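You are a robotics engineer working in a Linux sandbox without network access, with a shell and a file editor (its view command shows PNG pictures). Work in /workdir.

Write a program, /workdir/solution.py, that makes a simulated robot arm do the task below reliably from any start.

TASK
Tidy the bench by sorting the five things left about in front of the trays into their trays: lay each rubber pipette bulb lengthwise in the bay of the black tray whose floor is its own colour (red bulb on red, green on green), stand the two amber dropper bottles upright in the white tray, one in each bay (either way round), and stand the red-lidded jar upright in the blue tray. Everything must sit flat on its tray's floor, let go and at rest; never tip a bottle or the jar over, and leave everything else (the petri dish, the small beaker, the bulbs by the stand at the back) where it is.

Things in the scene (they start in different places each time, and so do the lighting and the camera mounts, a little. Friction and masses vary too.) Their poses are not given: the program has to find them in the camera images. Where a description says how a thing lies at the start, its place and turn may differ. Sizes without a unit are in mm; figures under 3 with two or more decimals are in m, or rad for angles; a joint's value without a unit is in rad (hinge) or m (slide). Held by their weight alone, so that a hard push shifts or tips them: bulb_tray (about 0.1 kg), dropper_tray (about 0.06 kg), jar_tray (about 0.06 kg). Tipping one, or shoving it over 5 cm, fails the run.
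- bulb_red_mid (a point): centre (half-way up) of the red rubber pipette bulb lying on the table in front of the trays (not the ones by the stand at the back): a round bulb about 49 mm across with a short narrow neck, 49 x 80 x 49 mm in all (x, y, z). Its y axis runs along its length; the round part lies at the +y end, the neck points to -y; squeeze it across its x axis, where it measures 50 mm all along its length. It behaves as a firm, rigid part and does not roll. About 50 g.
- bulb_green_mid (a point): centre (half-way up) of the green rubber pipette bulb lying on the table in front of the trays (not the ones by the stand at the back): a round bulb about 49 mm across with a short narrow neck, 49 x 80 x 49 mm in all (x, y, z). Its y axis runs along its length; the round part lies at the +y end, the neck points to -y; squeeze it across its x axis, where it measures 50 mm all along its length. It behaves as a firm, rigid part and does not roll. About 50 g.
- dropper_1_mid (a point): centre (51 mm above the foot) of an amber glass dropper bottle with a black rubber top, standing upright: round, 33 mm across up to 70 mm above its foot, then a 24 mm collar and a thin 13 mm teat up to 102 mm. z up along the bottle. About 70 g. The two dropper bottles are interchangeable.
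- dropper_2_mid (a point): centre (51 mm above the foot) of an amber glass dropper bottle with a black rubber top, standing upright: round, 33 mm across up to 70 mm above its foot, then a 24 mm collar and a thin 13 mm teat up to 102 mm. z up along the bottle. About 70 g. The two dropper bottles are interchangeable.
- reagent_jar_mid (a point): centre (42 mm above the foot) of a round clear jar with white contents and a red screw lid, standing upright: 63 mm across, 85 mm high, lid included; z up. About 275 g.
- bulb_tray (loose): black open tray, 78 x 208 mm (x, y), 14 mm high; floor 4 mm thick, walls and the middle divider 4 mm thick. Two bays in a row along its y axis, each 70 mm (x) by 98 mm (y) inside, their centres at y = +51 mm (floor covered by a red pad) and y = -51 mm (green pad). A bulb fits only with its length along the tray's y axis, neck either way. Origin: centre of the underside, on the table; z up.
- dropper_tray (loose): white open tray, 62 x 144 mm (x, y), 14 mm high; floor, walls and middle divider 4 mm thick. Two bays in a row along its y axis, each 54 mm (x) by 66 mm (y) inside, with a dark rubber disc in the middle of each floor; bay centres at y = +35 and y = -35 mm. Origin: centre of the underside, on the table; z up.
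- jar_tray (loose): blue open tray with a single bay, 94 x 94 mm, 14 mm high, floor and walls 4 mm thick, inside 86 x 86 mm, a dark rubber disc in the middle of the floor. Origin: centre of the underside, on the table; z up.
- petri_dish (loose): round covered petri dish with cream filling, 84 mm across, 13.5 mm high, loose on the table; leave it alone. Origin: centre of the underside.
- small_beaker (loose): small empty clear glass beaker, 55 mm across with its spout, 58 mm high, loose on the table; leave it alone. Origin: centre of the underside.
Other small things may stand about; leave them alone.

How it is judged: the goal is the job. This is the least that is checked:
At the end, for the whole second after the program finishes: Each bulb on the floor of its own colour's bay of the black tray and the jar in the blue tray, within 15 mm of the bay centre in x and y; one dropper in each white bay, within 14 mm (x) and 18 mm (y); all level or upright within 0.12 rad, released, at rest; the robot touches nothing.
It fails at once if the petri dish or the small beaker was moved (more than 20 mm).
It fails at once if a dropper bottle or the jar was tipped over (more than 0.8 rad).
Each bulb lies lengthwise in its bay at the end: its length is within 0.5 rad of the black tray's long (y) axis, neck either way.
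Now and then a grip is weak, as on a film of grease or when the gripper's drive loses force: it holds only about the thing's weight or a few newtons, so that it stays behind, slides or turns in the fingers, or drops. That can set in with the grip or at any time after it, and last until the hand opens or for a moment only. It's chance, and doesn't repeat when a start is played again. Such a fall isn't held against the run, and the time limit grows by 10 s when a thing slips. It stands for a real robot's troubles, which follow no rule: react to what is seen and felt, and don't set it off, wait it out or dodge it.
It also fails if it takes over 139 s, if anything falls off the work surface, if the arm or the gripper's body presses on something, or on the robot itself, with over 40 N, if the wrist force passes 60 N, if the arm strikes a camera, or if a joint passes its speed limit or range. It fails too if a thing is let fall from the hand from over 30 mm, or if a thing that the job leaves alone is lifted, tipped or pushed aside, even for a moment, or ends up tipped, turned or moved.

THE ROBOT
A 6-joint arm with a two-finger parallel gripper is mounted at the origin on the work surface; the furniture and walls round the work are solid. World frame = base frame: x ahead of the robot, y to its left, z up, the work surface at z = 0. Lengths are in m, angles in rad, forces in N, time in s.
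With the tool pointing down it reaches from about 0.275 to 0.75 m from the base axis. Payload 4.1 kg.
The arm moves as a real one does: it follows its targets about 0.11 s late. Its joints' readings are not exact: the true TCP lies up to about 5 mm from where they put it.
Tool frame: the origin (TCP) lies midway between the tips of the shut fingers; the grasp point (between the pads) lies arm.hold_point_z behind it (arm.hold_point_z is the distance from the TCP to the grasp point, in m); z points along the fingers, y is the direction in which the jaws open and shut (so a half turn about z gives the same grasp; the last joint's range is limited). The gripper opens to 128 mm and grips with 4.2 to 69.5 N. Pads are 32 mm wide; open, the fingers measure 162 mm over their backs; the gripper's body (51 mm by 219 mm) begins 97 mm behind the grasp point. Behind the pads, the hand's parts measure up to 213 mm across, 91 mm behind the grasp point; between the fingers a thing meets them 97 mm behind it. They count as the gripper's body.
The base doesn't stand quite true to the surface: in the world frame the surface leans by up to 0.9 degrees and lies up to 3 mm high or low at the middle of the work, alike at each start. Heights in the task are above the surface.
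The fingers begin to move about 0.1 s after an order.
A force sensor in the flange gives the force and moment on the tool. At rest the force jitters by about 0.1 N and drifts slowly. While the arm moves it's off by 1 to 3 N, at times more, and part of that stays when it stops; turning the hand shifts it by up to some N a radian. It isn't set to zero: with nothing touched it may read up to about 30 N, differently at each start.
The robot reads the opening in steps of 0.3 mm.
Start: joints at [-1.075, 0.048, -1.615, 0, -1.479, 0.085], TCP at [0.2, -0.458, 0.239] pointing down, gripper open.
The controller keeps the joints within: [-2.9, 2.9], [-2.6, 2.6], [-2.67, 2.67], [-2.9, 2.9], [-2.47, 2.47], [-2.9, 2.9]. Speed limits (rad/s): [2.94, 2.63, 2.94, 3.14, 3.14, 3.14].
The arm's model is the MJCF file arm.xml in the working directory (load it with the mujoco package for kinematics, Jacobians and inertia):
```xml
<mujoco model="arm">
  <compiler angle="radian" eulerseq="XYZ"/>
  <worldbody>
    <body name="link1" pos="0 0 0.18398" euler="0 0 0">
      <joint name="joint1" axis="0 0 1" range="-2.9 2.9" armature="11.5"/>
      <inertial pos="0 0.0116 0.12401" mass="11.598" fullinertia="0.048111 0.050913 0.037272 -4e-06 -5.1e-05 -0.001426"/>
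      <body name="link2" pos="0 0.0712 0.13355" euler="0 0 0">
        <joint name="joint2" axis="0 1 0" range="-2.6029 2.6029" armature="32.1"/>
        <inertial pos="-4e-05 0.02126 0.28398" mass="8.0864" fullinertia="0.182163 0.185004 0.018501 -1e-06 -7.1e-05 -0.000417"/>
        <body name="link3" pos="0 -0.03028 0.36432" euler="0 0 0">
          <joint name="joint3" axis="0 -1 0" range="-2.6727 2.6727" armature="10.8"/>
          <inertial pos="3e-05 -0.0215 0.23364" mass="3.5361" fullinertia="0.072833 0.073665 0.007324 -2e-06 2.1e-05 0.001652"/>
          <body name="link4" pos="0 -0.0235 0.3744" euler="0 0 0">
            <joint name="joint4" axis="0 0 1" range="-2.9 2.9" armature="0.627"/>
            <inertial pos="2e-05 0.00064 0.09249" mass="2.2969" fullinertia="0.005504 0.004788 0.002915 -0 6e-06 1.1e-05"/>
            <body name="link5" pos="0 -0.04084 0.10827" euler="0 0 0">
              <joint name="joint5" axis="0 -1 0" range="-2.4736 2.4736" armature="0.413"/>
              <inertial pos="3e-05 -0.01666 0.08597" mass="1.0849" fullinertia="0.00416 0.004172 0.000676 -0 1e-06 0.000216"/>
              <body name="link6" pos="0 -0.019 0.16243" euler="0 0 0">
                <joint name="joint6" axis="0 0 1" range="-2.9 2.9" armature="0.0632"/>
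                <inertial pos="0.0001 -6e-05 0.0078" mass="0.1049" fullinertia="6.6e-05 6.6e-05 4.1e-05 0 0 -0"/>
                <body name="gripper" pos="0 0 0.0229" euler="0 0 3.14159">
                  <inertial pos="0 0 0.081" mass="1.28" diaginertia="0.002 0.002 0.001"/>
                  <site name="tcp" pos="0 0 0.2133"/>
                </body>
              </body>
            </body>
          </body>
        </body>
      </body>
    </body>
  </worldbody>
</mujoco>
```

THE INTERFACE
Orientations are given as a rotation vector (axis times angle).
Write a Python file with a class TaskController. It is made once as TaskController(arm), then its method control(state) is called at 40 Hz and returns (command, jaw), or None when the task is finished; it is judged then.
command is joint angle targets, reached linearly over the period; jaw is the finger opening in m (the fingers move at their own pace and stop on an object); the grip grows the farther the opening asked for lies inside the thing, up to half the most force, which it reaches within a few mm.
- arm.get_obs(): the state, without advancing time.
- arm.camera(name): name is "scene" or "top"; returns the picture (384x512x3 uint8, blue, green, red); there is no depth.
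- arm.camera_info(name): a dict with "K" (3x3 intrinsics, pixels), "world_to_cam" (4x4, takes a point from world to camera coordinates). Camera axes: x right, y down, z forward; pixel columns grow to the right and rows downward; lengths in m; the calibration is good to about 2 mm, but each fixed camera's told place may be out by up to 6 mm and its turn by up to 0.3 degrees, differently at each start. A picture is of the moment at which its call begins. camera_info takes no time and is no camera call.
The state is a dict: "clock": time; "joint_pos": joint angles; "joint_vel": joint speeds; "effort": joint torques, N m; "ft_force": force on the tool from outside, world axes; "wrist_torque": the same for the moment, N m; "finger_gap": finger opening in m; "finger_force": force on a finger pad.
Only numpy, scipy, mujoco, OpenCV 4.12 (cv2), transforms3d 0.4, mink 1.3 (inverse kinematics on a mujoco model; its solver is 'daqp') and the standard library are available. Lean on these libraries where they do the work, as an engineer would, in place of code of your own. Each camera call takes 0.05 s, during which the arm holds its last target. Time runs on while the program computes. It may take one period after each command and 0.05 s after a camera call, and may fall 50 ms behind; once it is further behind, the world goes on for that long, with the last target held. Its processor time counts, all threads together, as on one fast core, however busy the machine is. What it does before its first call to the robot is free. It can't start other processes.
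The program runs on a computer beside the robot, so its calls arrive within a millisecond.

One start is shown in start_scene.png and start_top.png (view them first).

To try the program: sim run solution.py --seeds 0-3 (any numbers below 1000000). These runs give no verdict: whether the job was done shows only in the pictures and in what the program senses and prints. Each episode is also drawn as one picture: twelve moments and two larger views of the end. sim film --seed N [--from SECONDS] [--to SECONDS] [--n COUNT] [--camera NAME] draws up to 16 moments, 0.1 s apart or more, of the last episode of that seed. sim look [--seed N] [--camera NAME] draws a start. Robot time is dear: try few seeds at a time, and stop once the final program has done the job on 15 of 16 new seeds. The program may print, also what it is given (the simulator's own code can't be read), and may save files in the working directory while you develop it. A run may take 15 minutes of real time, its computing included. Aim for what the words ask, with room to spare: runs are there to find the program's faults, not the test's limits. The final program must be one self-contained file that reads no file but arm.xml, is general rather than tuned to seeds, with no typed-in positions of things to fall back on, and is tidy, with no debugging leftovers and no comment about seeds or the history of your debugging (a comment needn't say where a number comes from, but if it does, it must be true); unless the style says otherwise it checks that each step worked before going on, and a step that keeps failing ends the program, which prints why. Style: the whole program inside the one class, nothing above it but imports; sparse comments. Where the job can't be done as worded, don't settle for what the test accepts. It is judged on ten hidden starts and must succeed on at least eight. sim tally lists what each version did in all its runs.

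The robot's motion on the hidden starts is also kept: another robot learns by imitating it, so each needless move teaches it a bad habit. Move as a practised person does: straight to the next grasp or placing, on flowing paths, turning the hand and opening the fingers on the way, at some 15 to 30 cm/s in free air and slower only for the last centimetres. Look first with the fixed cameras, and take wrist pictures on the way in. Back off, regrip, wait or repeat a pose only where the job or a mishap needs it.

View /workdir/start_scene.png

View /workdir/start_top.png

```bash
cd /workdir; ls -la; cat arm.xml; sim --help; sim run --help; sim look --help; sim film --help; nproc; python -V
```

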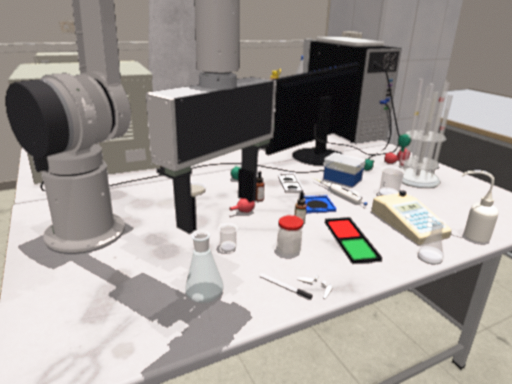

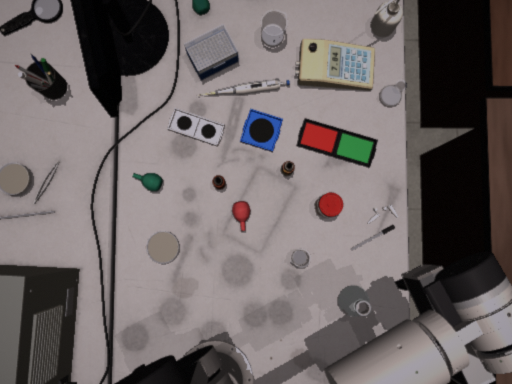

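```text
total 520
drwxr-xr-x  3 agent agent   4096 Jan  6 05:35 .
drwxr-xr-x 23 root  root    4096 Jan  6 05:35 ..
-rw-r--r--  1 agent agent   2093 Jan  1  1970 arm.xml
drwxr-xr-x  2 agent agent   4096 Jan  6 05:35 pics
-rw-r--r--  1 agent agent 274048 Jan  1  1970 start_scene.png
-rw-r--r--  1 agent agent 240767 Jan  1  1970 start_top.png
<mujoco model="arm">
  <compiler angle="radian" eulerseq="XYZ"/>
  <worldbody>
    <body name="link1" pos="0 0 0.18398" euler="0 0 0">
      <joint name="joint1" axis="0 0 1" range="-2.9 2.9" armature="11.5"/>
      <inertial pos="0 0.0116 0.12401" mass="11.598" fullinertia="0.048111 0.050913 0.037272 -4e-06 -5.1e-05 -0.001426"/>
      <body name="link2" pos="0 0.0712 0.13355" euler="0 0 0">
        <joint name="joint2" axis="0 1 0" range="-2.6029 2.6029" armature="32.1"/>
        <inertial pos="-4e-05 0.02126 0.28398" mass="8.0864" fullinertia="0.182163 0.185004 0.018501 -1e-06 -7.1e-05 -0.000417"/>
        <body name="link3" pos="0 -0.03028 0.36432" euler="0 0 0">
          <joint name="joint3" axis="0 -1 0" range="-2.6727 2.6727" armature="10.8"/>
          <inertial pos="3e-05 -0.0215 0.23364" mass="3.5361" fullinertia="0.072833 0.073665 0.007324 -2e-06 2.1e-05 0.001652"/>
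          <body name="link4" pos="0 -0.0235 0.3744" euler="0 0 0">
            <joint name="joint4" axis="0 0 1" range="-2.9 2.9" armature="0.627"/>
            <inertial pos="2e-05 0.00064 0.09249" mass="2.2969" fullinertia="0.005504 0.004788 0.002915 -0 6e-06 1.1e-05"/>
            <body name="link5" pos="0 -0.04084 0.10827" euler="0 0 0">
              <joint name="joint5" axis="0 -1 0" range="-2.4736 2.4736" armature="0.413"/>
              <inertial pos="3e-05 -0.01666 0.08597" mass="1.0849" fullinertia="0.00416 0.004172 0.000676 -0 1e-06 0.000216"/>
              <body name="link6" pos="0 -0.019 0.16243" euler="0 0 0">
                <joint name="joint6" axis="0 0 1" range="-2.9 2.9" armature="0.0632"/>
                <inertial pos="0.0001 -6e-05 0.0078" mass="0.1049" fullinertia="6.6e-05 6.6e-05 4.1e-05 0 0 -0"/>
                <body name="gripper" pos="0 0 0.0229" euler="0 0 3.14159">
                  <inertial pos="0 0 0.081" mass="1.28" diaginertia="0.002 0.002 0.001"/>
                  <site name="tcp" pos="0 0 0.2133"/>
                </body>
              </body>
            </body>
          </body>
        </body>
      </body>
    </body>
  </worldbody>
</mujoco>usage: sim [-h] {run,look,film,tally} ...

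positional arguments:
  {run,look,film,tally}

options:
  -h, --help            show this help message and exit
usage: sim run [-h] [--seeds SEEDS] [--film] program

positional arguments:
  program

options:
  -h, --help     show this help message and exit
  --seeds SEEDS
  --film
usage: sim look [-h] [--seed SEED] [--camera CAMERA]

options:
  -h, --help       show this help message and exit
  --seed SEED
  --camera CAMERA
usage: sim film [-h] [--seed SEED] [--from START] [--to STOP] [--n N]
                [--camera CAMERA]

options:
  -h, --help       show this help message and exit
  --seed SEED
  --from START
  --to STOP
  --n N
  --camera CAMERA
4
Python 3.13.15
```

```bash
cd /workdir; time sim look --seed 1 --camera top; sim look --seed 2; ls -la pics; sim tally
mkdir -p dev; cat > dev/grab.py <<'E'
import numpy as np, pickle, os, time
class TaskController:
    def __init__(s, arm):
        d={}
        for n in ('top','scene'):
            d[n]=[arm.camera(n) for _ in range(3)]; d[n+'_i']=arm.camera_info(n)
        d['obs']=arm.get_obs(); d['h']=arm.hold_point_z
        print(d['top_i'],d['scene_i'],d['obs'],d['h'],[a for a in dir(arm) if a[0]!='_'])
        pickle.dump(d,open('/workdir/dev/g_%d.pkl'%time.time_ns(),'wb'))
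    def control(s,st): return None
E
time sim run dev/grab.py --seeds 0-1; ls dev pics
```

```text
picture: /workdir/pics/look_1.png
picture: /workdir/pics/look_2.png
total 512
drwxr-xr-x 2 agent agent   4096 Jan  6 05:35 .
drwxr-xr-x 3 agent agent   4096 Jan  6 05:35 ..
-rw-r--r-- 1 agent agent 240793 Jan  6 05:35 look_1.png
-rw-r--r-- 1 agent agent 272742 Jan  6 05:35 look_2.png
no runs yet
seed 0: ran (1.6 s)
  peaks (forces smoothed over 0.04 s; joint_speed as a share of its limit): {'wrist_N': 0.02, 'joint_speed': 0.0}
  printed:
    {'K': array([[505.07888192,   0.        , 253.7055132 ],
           [  0.        , 505.07888192, 198.25148052],
           [  0.        ,   0.        ,   1.        ]]), 'world_to_cam': array([[ 0.00265184, -0.99999487,  0.00179647, -0.07726888],
           [-0.99472085, -0.00282214, -0.10257906,  0.49033745],
           [ 0.10258361, -0.00151497, -0.99472323,  1.32664445],
           [ 0.        ,  0.        ,  0.        ,  1.        ]])} {'K': array([[392.62712274,   0.        , 259.36097429],
           [  0.        , 392.62712274, 187.01106487],
           [  0.        ,   0.        ,   1.        ]]), 'world_to_cam': array([[ 0.88732847, -0.46074031, -0.01914584, -0.45714323],
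           [-0.201918  , -0.3508717 , -0.91439497,  0.11413268],
           [ 0.41458089,  0.81523458, -0.40437021,  1.06844202],
           [ 0.        ,  0.        ,  0.        ,  1.        ]])} {'clock': 0.3, 'joint_pos': array([-1.07509186e+00,  4.81876532e-02, -1.61560627e+00,  8.21770568e-05,
           -1.47894239e+00,  8.49003210e-02]), 'joint_vel': array([ 0.00031697,  0.00127314, -0.00064693,  0.0009172 , -0.00049376,
           -0.0007958 ]), 'effort': array([-2.92549257e-01, -3.71476425e+01,  3.02036185e+01, -1.45683025e+00,
           -2.57909906e-02, -5.25609811e-02]), 'ft_force': array([ 3.21841438,  5.82774643, -9.82166052]), 'wrist_torque': array([ 0.18212502, -0.02024565,  0.05405241]), 'finger_force': 0.0, 'finger_gap': 0.128512} 0.0115 ['Unreachable', 'camera', 'camera_info', 'get_obs', 'hold_point_z']
seed 1: ran (1.6 s)
  peaks (forces smoothed over 0.04 s; joint_speed as a share of its limit): {'wrist_N': 0.02, 'joint_speed': 0.0}
  printed:
    {'K': array([[505.07888192,   0.        , 253.7055132 ],
           [  0.        , 505.07888192, 198.25148052],
           [  0.        ,   0.        ,   1.        ]]), 'world_to_cam': array([[-0.01933954, -0.99979991,  0.00511058, -0.08472626],
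           [-0.99676084,  0.01888115, -0.07817501,  0.45890286],
           [ 0.07806288, -0.0066059 , -0.99692655,  1.33338613],
           [ 0.        ,  0.        ,  0.        ,  1.        ]])} {'K': array([[392.62712274,   0.        , 259.36097429],
           [  0.        , 392.62712274, 187.01106487],
           [  0.        ,   0.        ,   1.        ]]), 'world_to_cam': array([[ 0.88667238, -0.46232949,  0.00797076, -0.47894914],
           [-0.18141516, -0.36367701, -0.91368899,  0.11293719],
           [ 0.42532414,  0.80869678, -0.40633594,  1.0422505 ],
           [ 0.        ,  0.        ,  0.        ,  1.        ]])} {'clock': 0.3, 'joint_pos': array([-1.07509701e+00,  4.81827944e-02, -1.61559950e+00,  9.39442431e-05,
           -1.47893814e+00,  8.49027009e-02]), 'joint_vel': array([ 0.00058847, -0.00021643, -0.0006441 , -0.00035147, -0.00076133,
           -0.00032644]), 'effort': array([-2.75583088e-01, -3.70808400e+01,  3.01551866e+01, -1.35123910e+00,
            1.76712110e-02, -6.00054335e-02]), 'ft_force': array([ 0.53399908, -6.09592751, -2.52007595]), 'wrist_torque': array([ 0.00985094, -0.00262782, -0.00678376]), 'finger_force': 0.0, 'finger_gap': 0.128512} 0.0115 ['Unreachable', 'camera', 'camera_info', 'get_obs', 'hold_point_z']
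2 run
dev:
g_1799213742089170295.pkl
g_1799213743169753995.pkl
grab.py

pics:
look_1.png
look_2.png

real	0m3.857s
user	0m0.027s
sys	0m0.000s

real	0m4.161s
user	0m0.026s
sys	0m0.004s
```

```bash
cd /workdir; sed -i '/print(/d' dev/grab.py; sim run dev/grab.py --seeds 2-11 | grep -c ran; cd dev; i=0; for f in $(ls g_*.pkl); do mv $f s$i.pkl; i=$((i+1)); done
cat > v.py <<'E'
import pickle,cv2,numpy as np
D=[pickle.load(open(f's{i}.pkl','rb')) for i in range(12)]
for k in range(2):
  cv2.imwrite(f'top{k}.png',np.vstack([np.hstack([cv2.resize(D[k*6+r*3+c]['top'][0][50:330,90:430],None,fx=2,fy=2,interpolation=cv2.INTER_CUBIC) for c in range(3)]) for r in range(2)]))
  cv2.imwrite(f'sc{k}.png',np.vstack([np.hstack([cv2.resize(D[k*6+r*3+c]['scene'][0][130:320,160:430],None,fx=2.5,fy=2.5,interpolation=cv2.INTER_CUBIC) for c in range(3)]) for r in range(2)]))
for d in D:
  for n in('top','scene'):
    T=np.linalg.inv(d[n+'_i']['world_to_cam']); print(n,T[:3,3].round(3),np.std(d[n][0].astype(float)-d[n][1]).round(2),end=' ')
  print()
E
python v.py
```

View /workdir/dev/top0.png

View /workdir/dev/top1.png

View /workdir/dev/sc0.png

View /workdir/dev/sc1.png

```text
10
top [ 0.352 -0.085  1.366] 0.86 scene [ 0.002 -1.023  0.531] 1.53 
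top [ 0.352 -0.074  1.37 ] 0.84 scene [-0.014 -1.042  0.528] 1.4 
top [ 0.338 -0.092  1.394] 0.85 scene [-0.019 -1.042  0.536] 1.52 
top [ 0.353 -0.093  1.389] 0.85 scene [-0.01  -1.03   0.541] 1.53 
top [ 0.328 -0.086  1.392] 0.86 scene [-0.007 -1.014  0.529] 1.71 
top [ 0.354 -0.086  1.362] 0.86 scene [-0.003 -1.019  0.552] 1.51 
top [ 0.336 -0.105  1.393] 0.87 scene [ 0.003 -1.014  0.553] 1.41 
top [ 0.353 -0.076  1.362] 0.88 scene [-0.028 -1.035  0.524] 1.48 
top [ 0.326 -0.091  1.389] 0.86 scene [-0.018 -1.009  0.528] 1.63 
top [ 0.327 -0.08   1.384] 0.85 scene [-0.029 -1.022  0.548] 1.41 
top [ 0.341 -0.09   1.396] 0.81 scene [-0.027 -1.02   0.526] 1.42 
top [ 0.329 -0.088  1.363] 0.86 scene [-0.027 -1.018  0.548] 1.67
```

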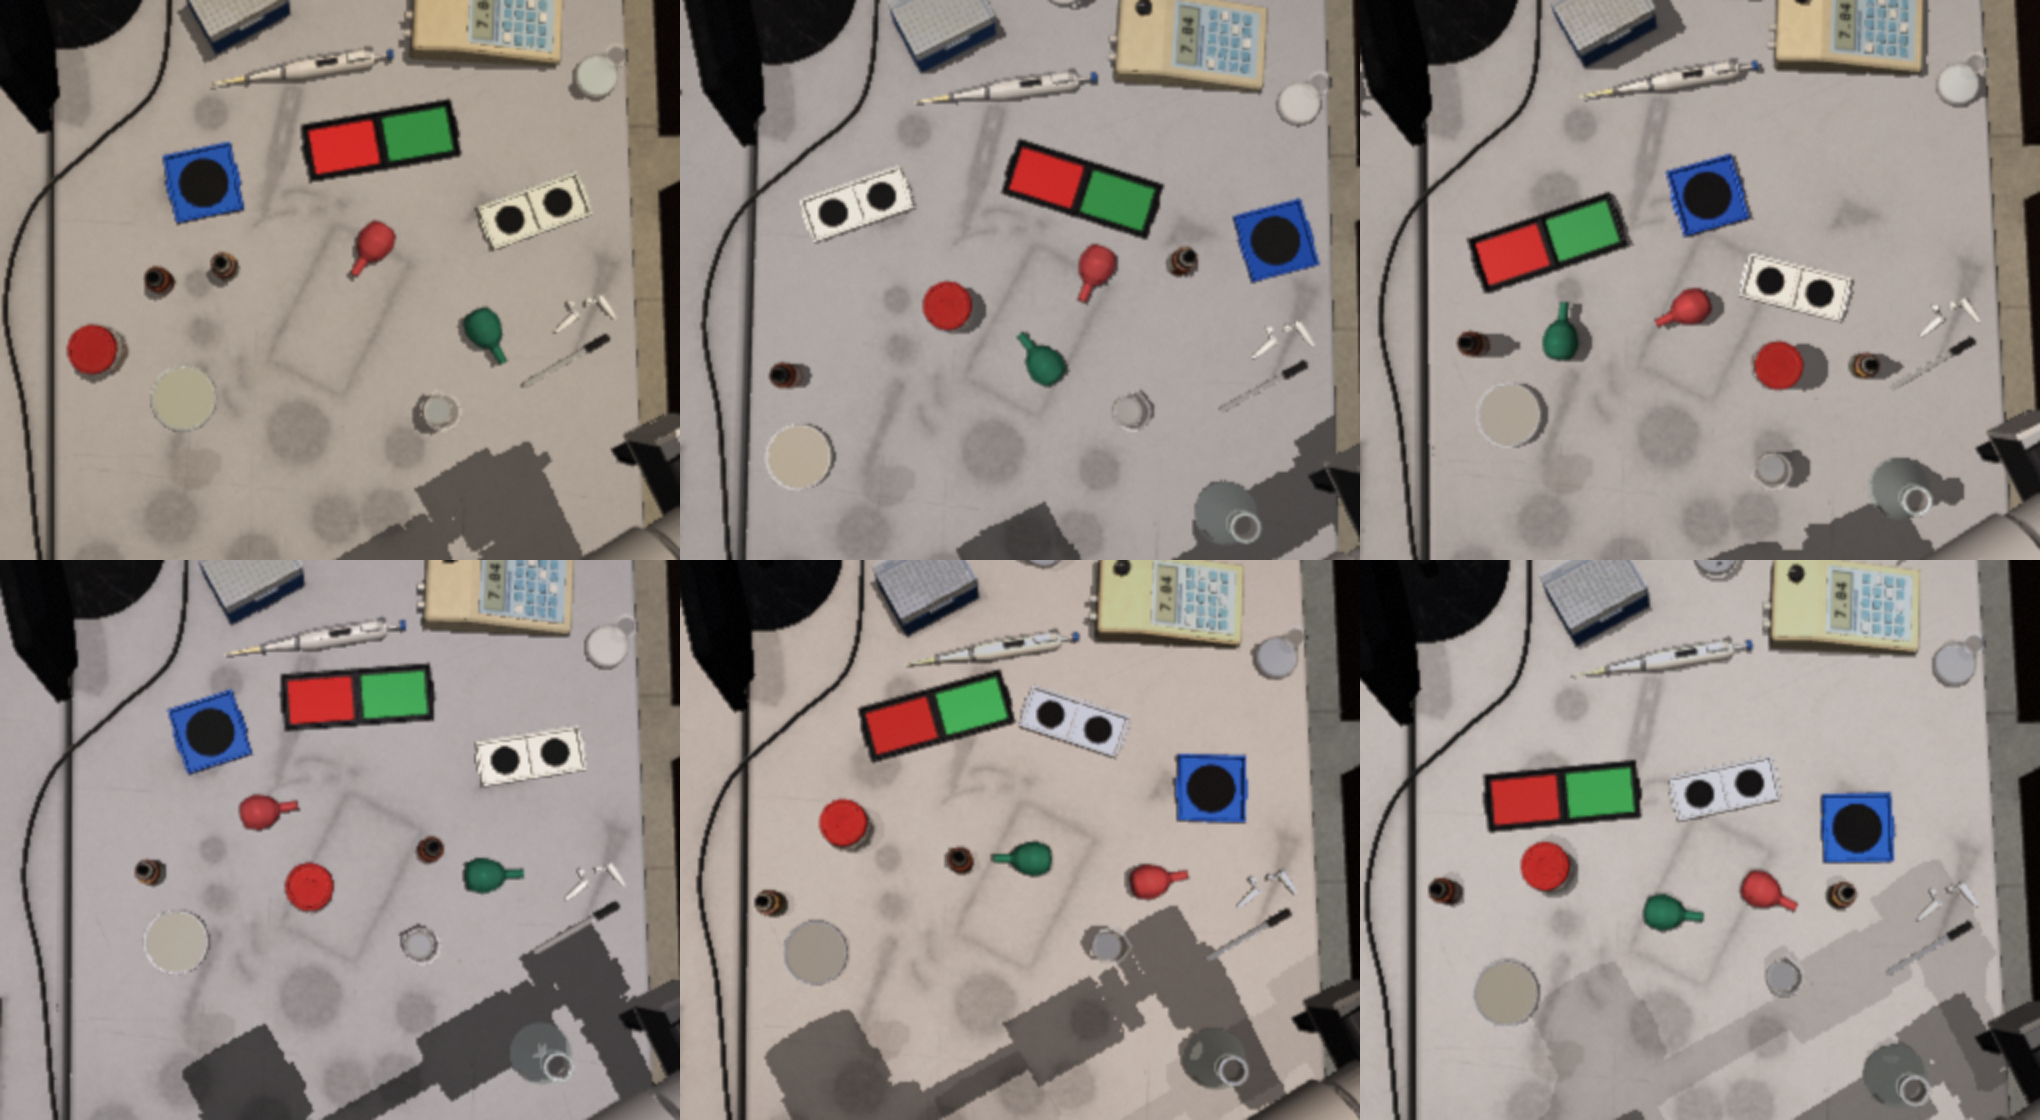

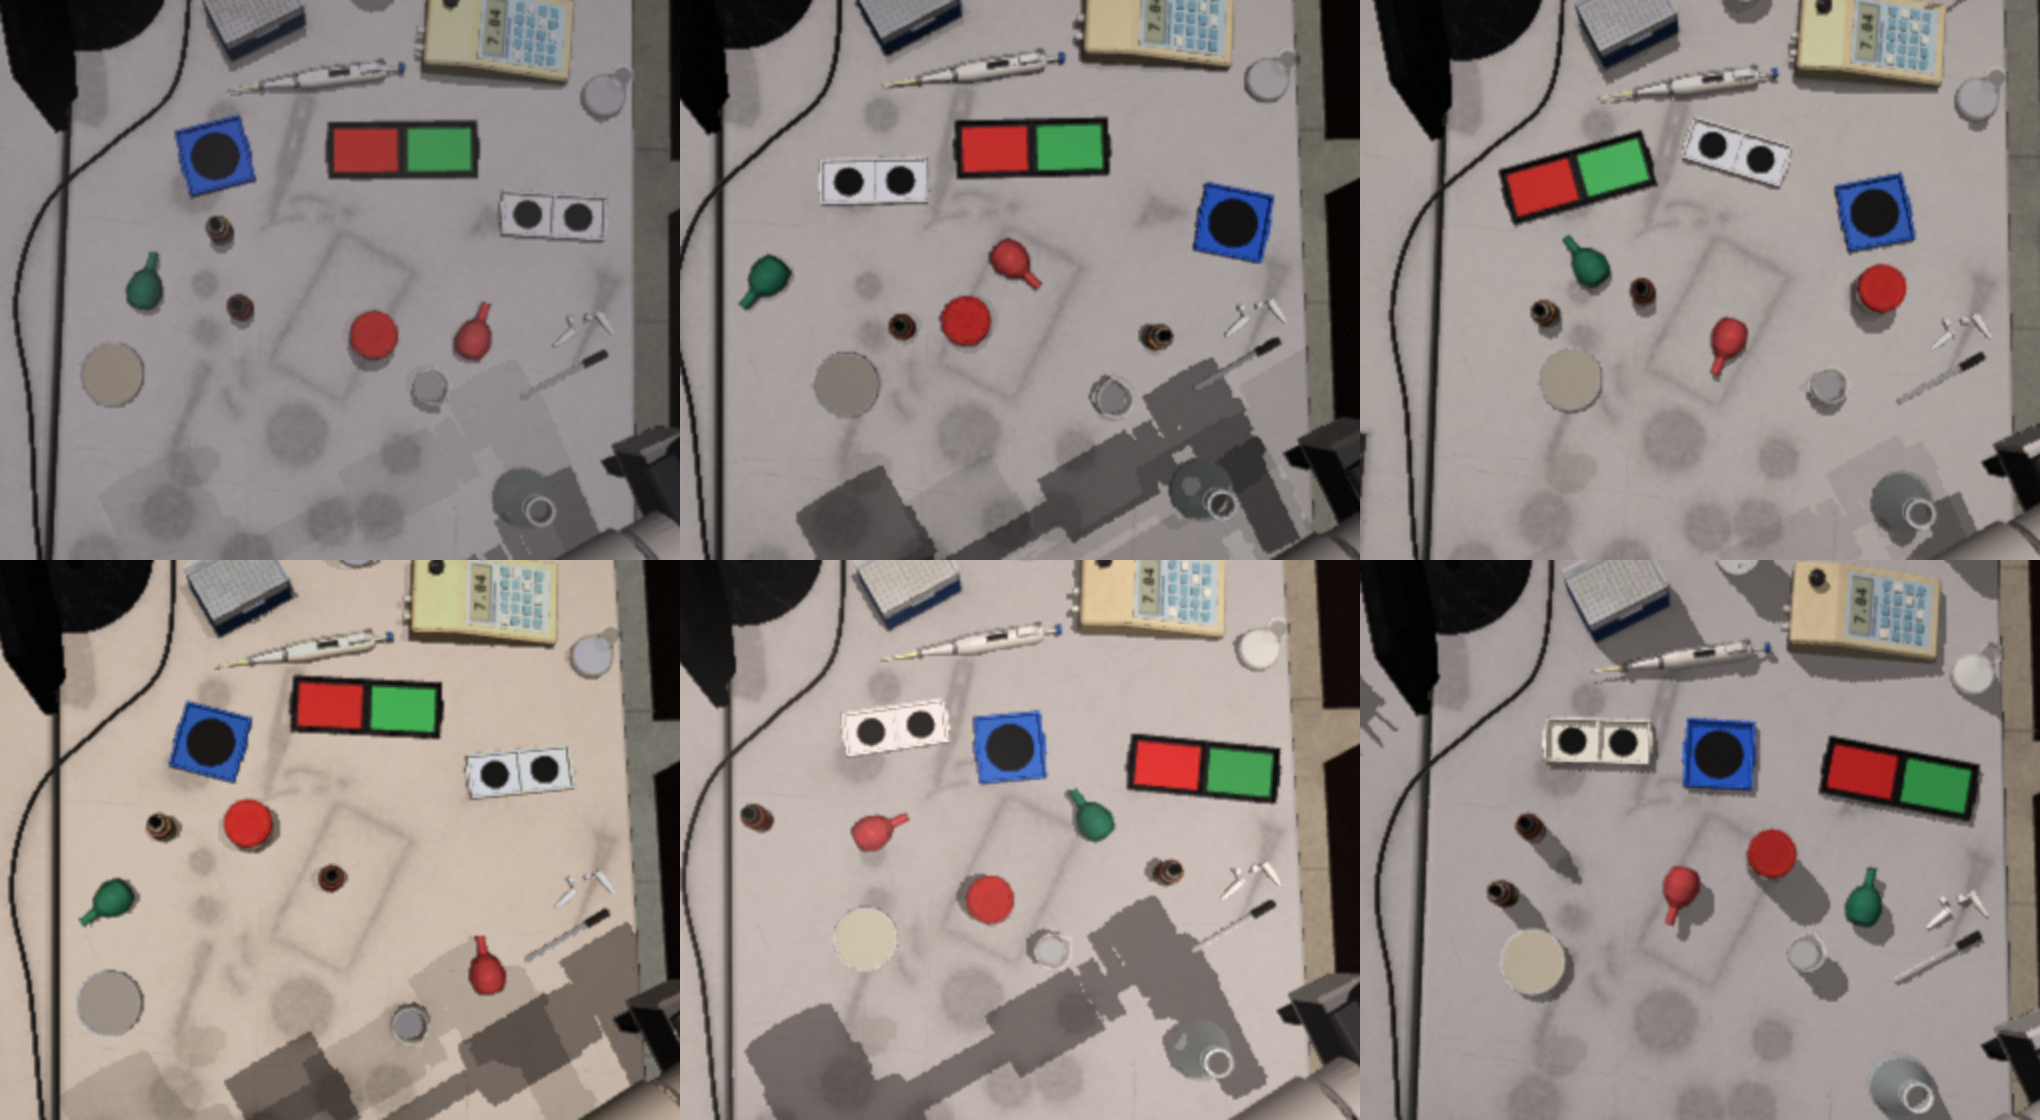

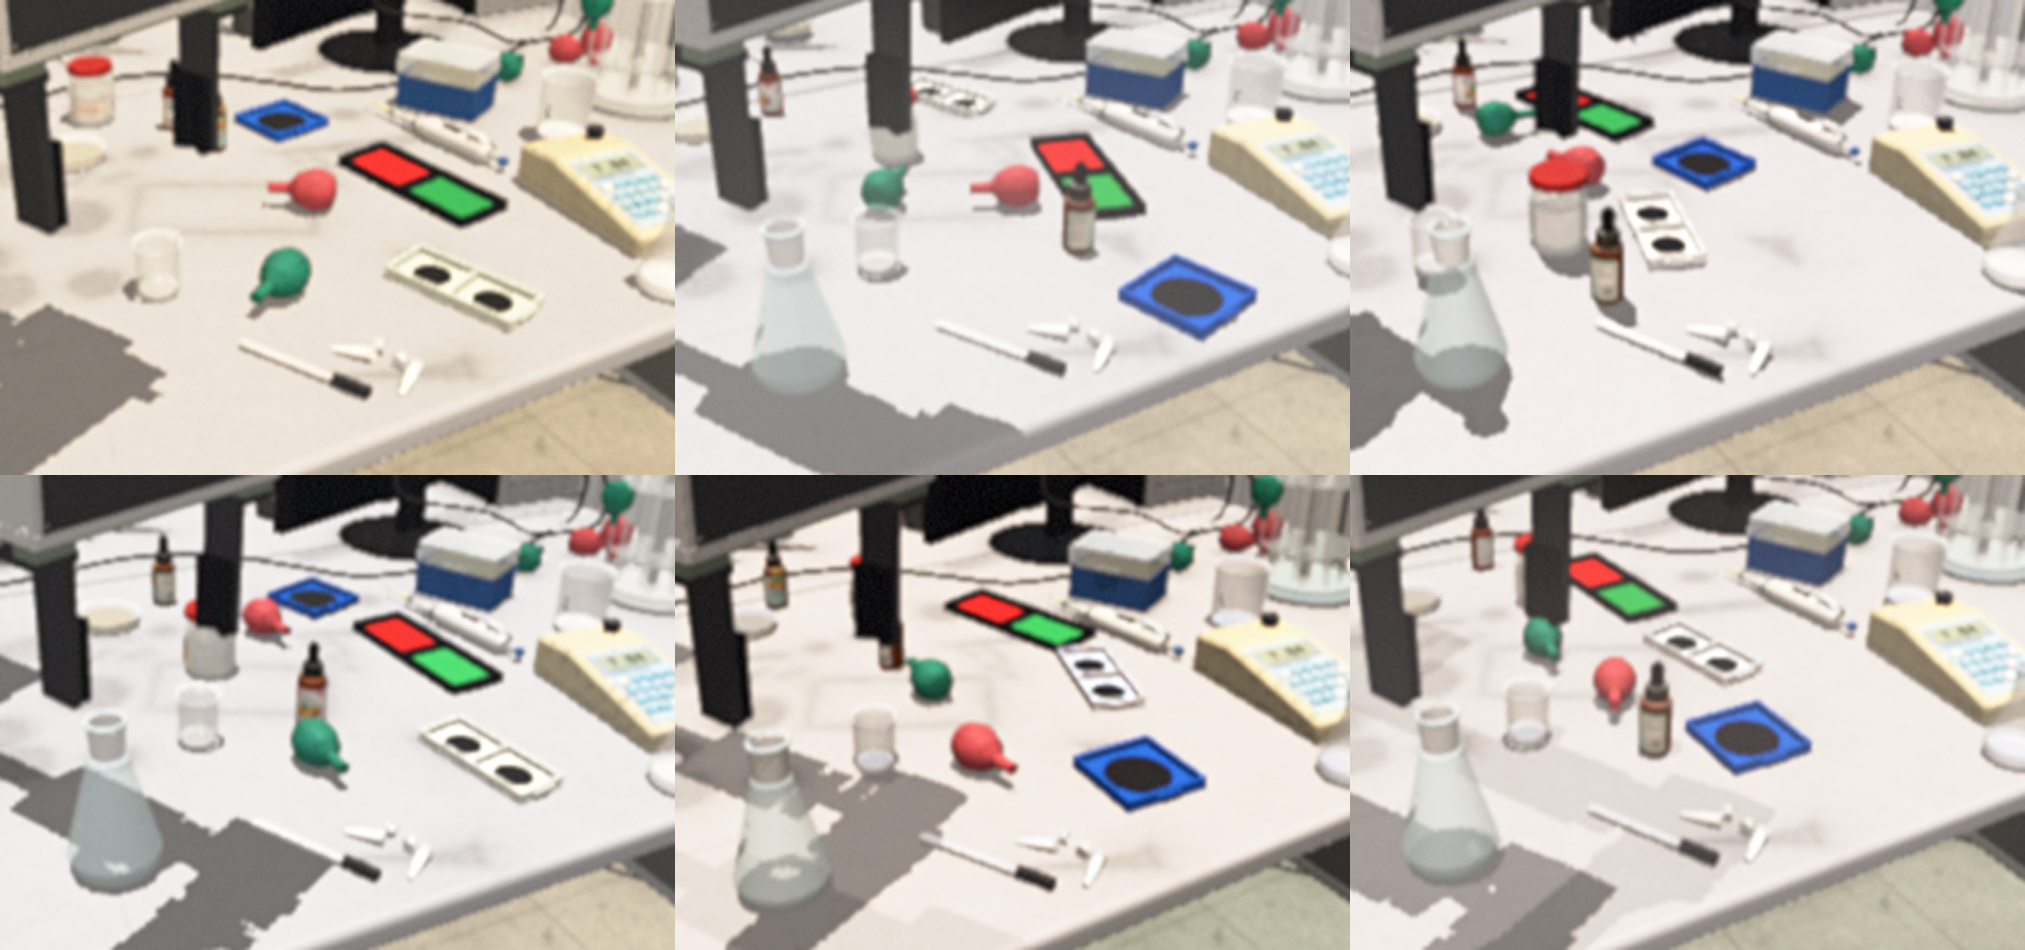

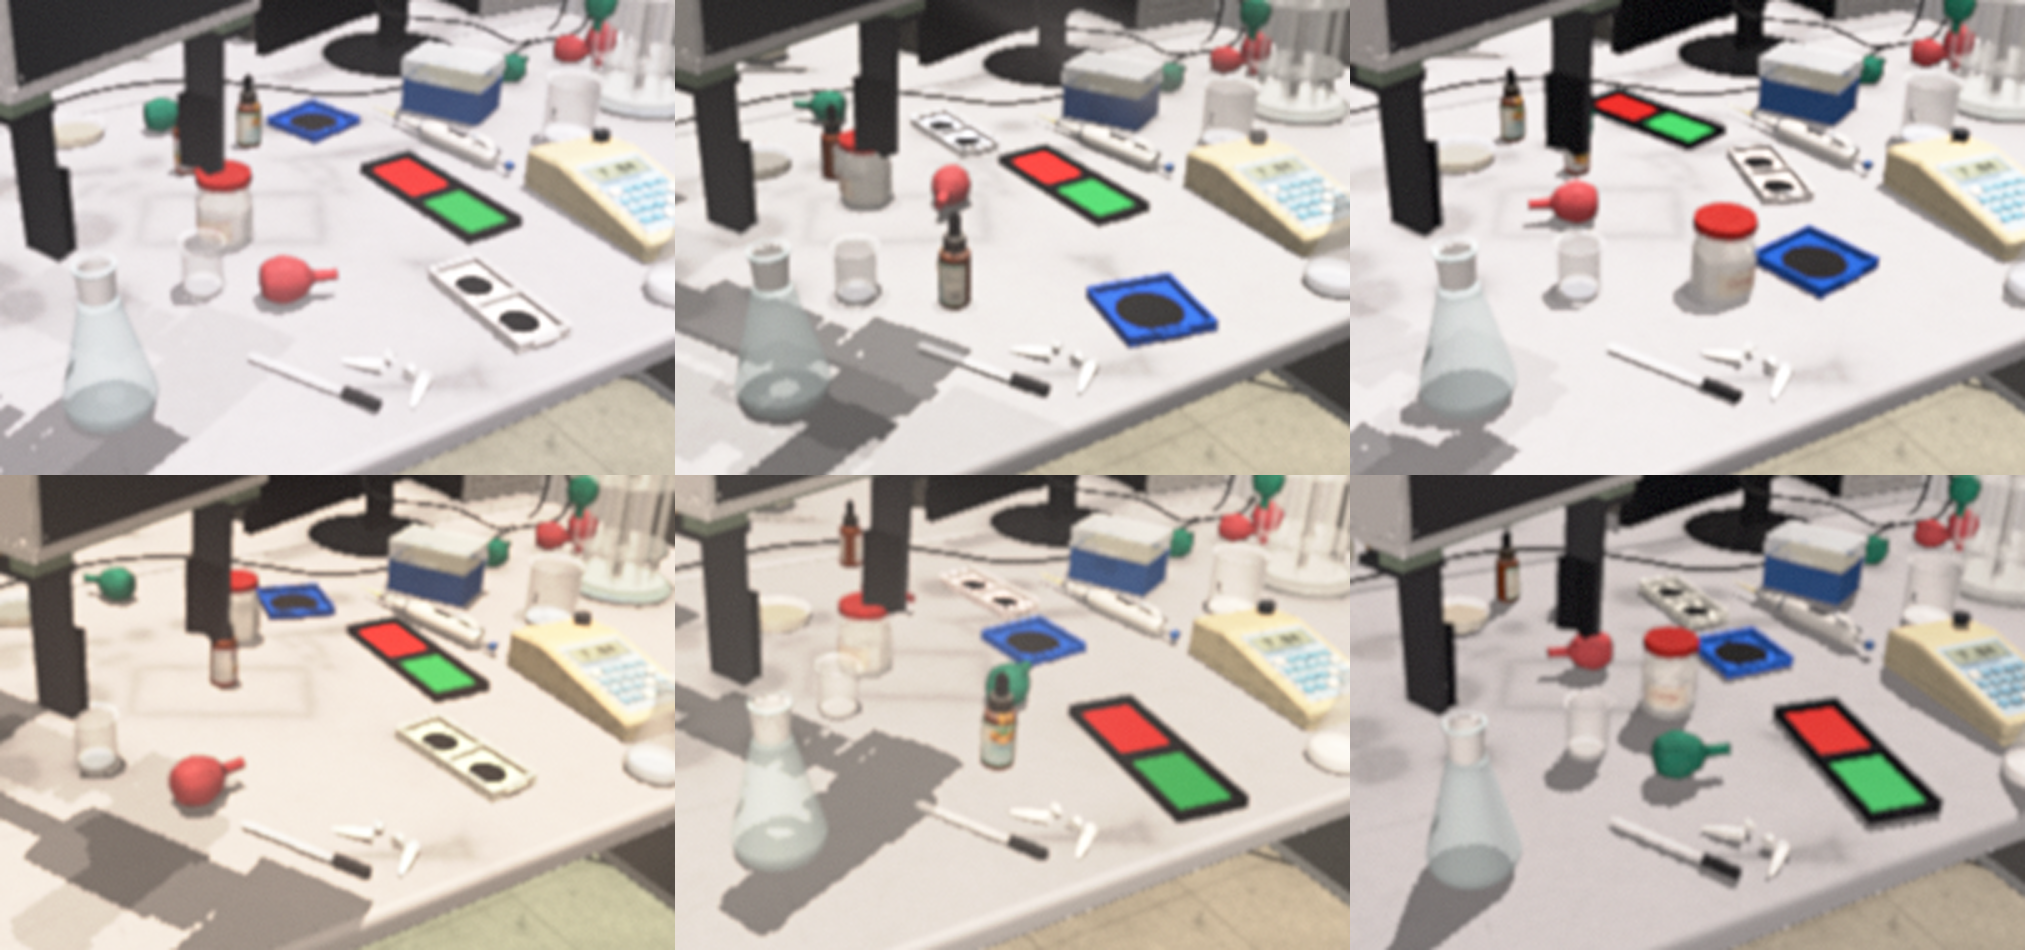

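```bash
cd /workdir/dev; cat > v2.py <<'E'
import pickle,cv2,numpy as np
D=[pickle.load(open(f's{i}.pkl','rb')) for i in range(12)]
def rect(d,n,z=0,res=.001):
    i=d[n+'_i'];P=i['K']@i['world_to_cam'][:3]
    A=np.array([[0,-res,1.0],[-res,0,.6],[0,0,z],[0,0,1]])
    return cv2.warpPerspective(np.mean(d[n],0).astype(np.float32),P@A,(1150,1000),flags=cv2.INTER_CUBIC|cv2.WARP_INVERSE_MAP)
R=[rect(d,'top') for d in D]
def f(r):
    g=np.log(cv2.cvtColor(r,6).clip(1)+5);return (cv2.GaussianBlur(g,(0,0),1.5)-cv2.GaussianBlur(g,(0,0),10)).clip(-.1,.1)
F=[f(r) for r in R]
for (r0,r1,c0,c1) in[(280,360,600,800),(560,680,880,1000),(400,800,230,330)]:
  o=[]
  for g in F:
    m=cv2.matchTemplate(g[r0-25:r1+25,c0-25:c1+25],F[0][r0:r1,c0:c1],cv2.TM_CCOEFF_NORMED);p=cv2.minMaxLoc(m)[3];o.append((25-p[1],25-p[0]))
  o=np.array(o);print((o-o.mean(0)).round().T,o.std(0))
im=R[1].clip(0,255).astype(np.uint8)
for k in range(0,1150,100):
    cv2.line(im,(k,0),(k,1000),(0,255,255));cv2.putText(im,'%.1f'%(.6-k/1000),(k,12),0,.4,(0,0,255))
    cv2.line(im,(0,k),(1150,k),(0,255,255));cv2.putText(im,'%.1f'%(1-k/1000),(0,k),0,.4,(0,0,255))
cv2.imwrite('r.png',im)
cv2.imwrite('full.png',np.hstack([cv2.resize(np.mean(D[1][n],0),None,fx=2,fy=2,interpolation=2) for n in('top','scene')]))
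E
python v2.py
```

View /workdir/dev/r.png

View /workdir/dev/full.png

```text
[[  0.  -1.  11.  25. -24.   6.  13.   6.   0.   5. -25. -19.]
 [  2.  -7.  -7.   0.   9.  -8. -23.  23.   0.  11.   5.  -6.]] [14.64652974 11.1314744 ]
[[ -2.   4. -13.  -5.   2. -10.   2.  23.  12.   3. -27.  16.]
 [ 10.   2. -14. -14.   1.  13.  12.  12.  -8.  -6.  10. -13.]] [12.86764893 10.49172955]
[[-4.  4.  5. -0. -1. -6.  1.  3.  8. -1.  1. -8.]
 [ 6.  1.  3. -6. -2.  0. -3. -1.  2. -2.  2. -2.]] [4.4127341  3.05050087]
[ WARN:0@0.535] global loadsave.cpp:1063 imwrite_ Unsupported depth image for selected encoder is fallbacked to CV_8U.
```

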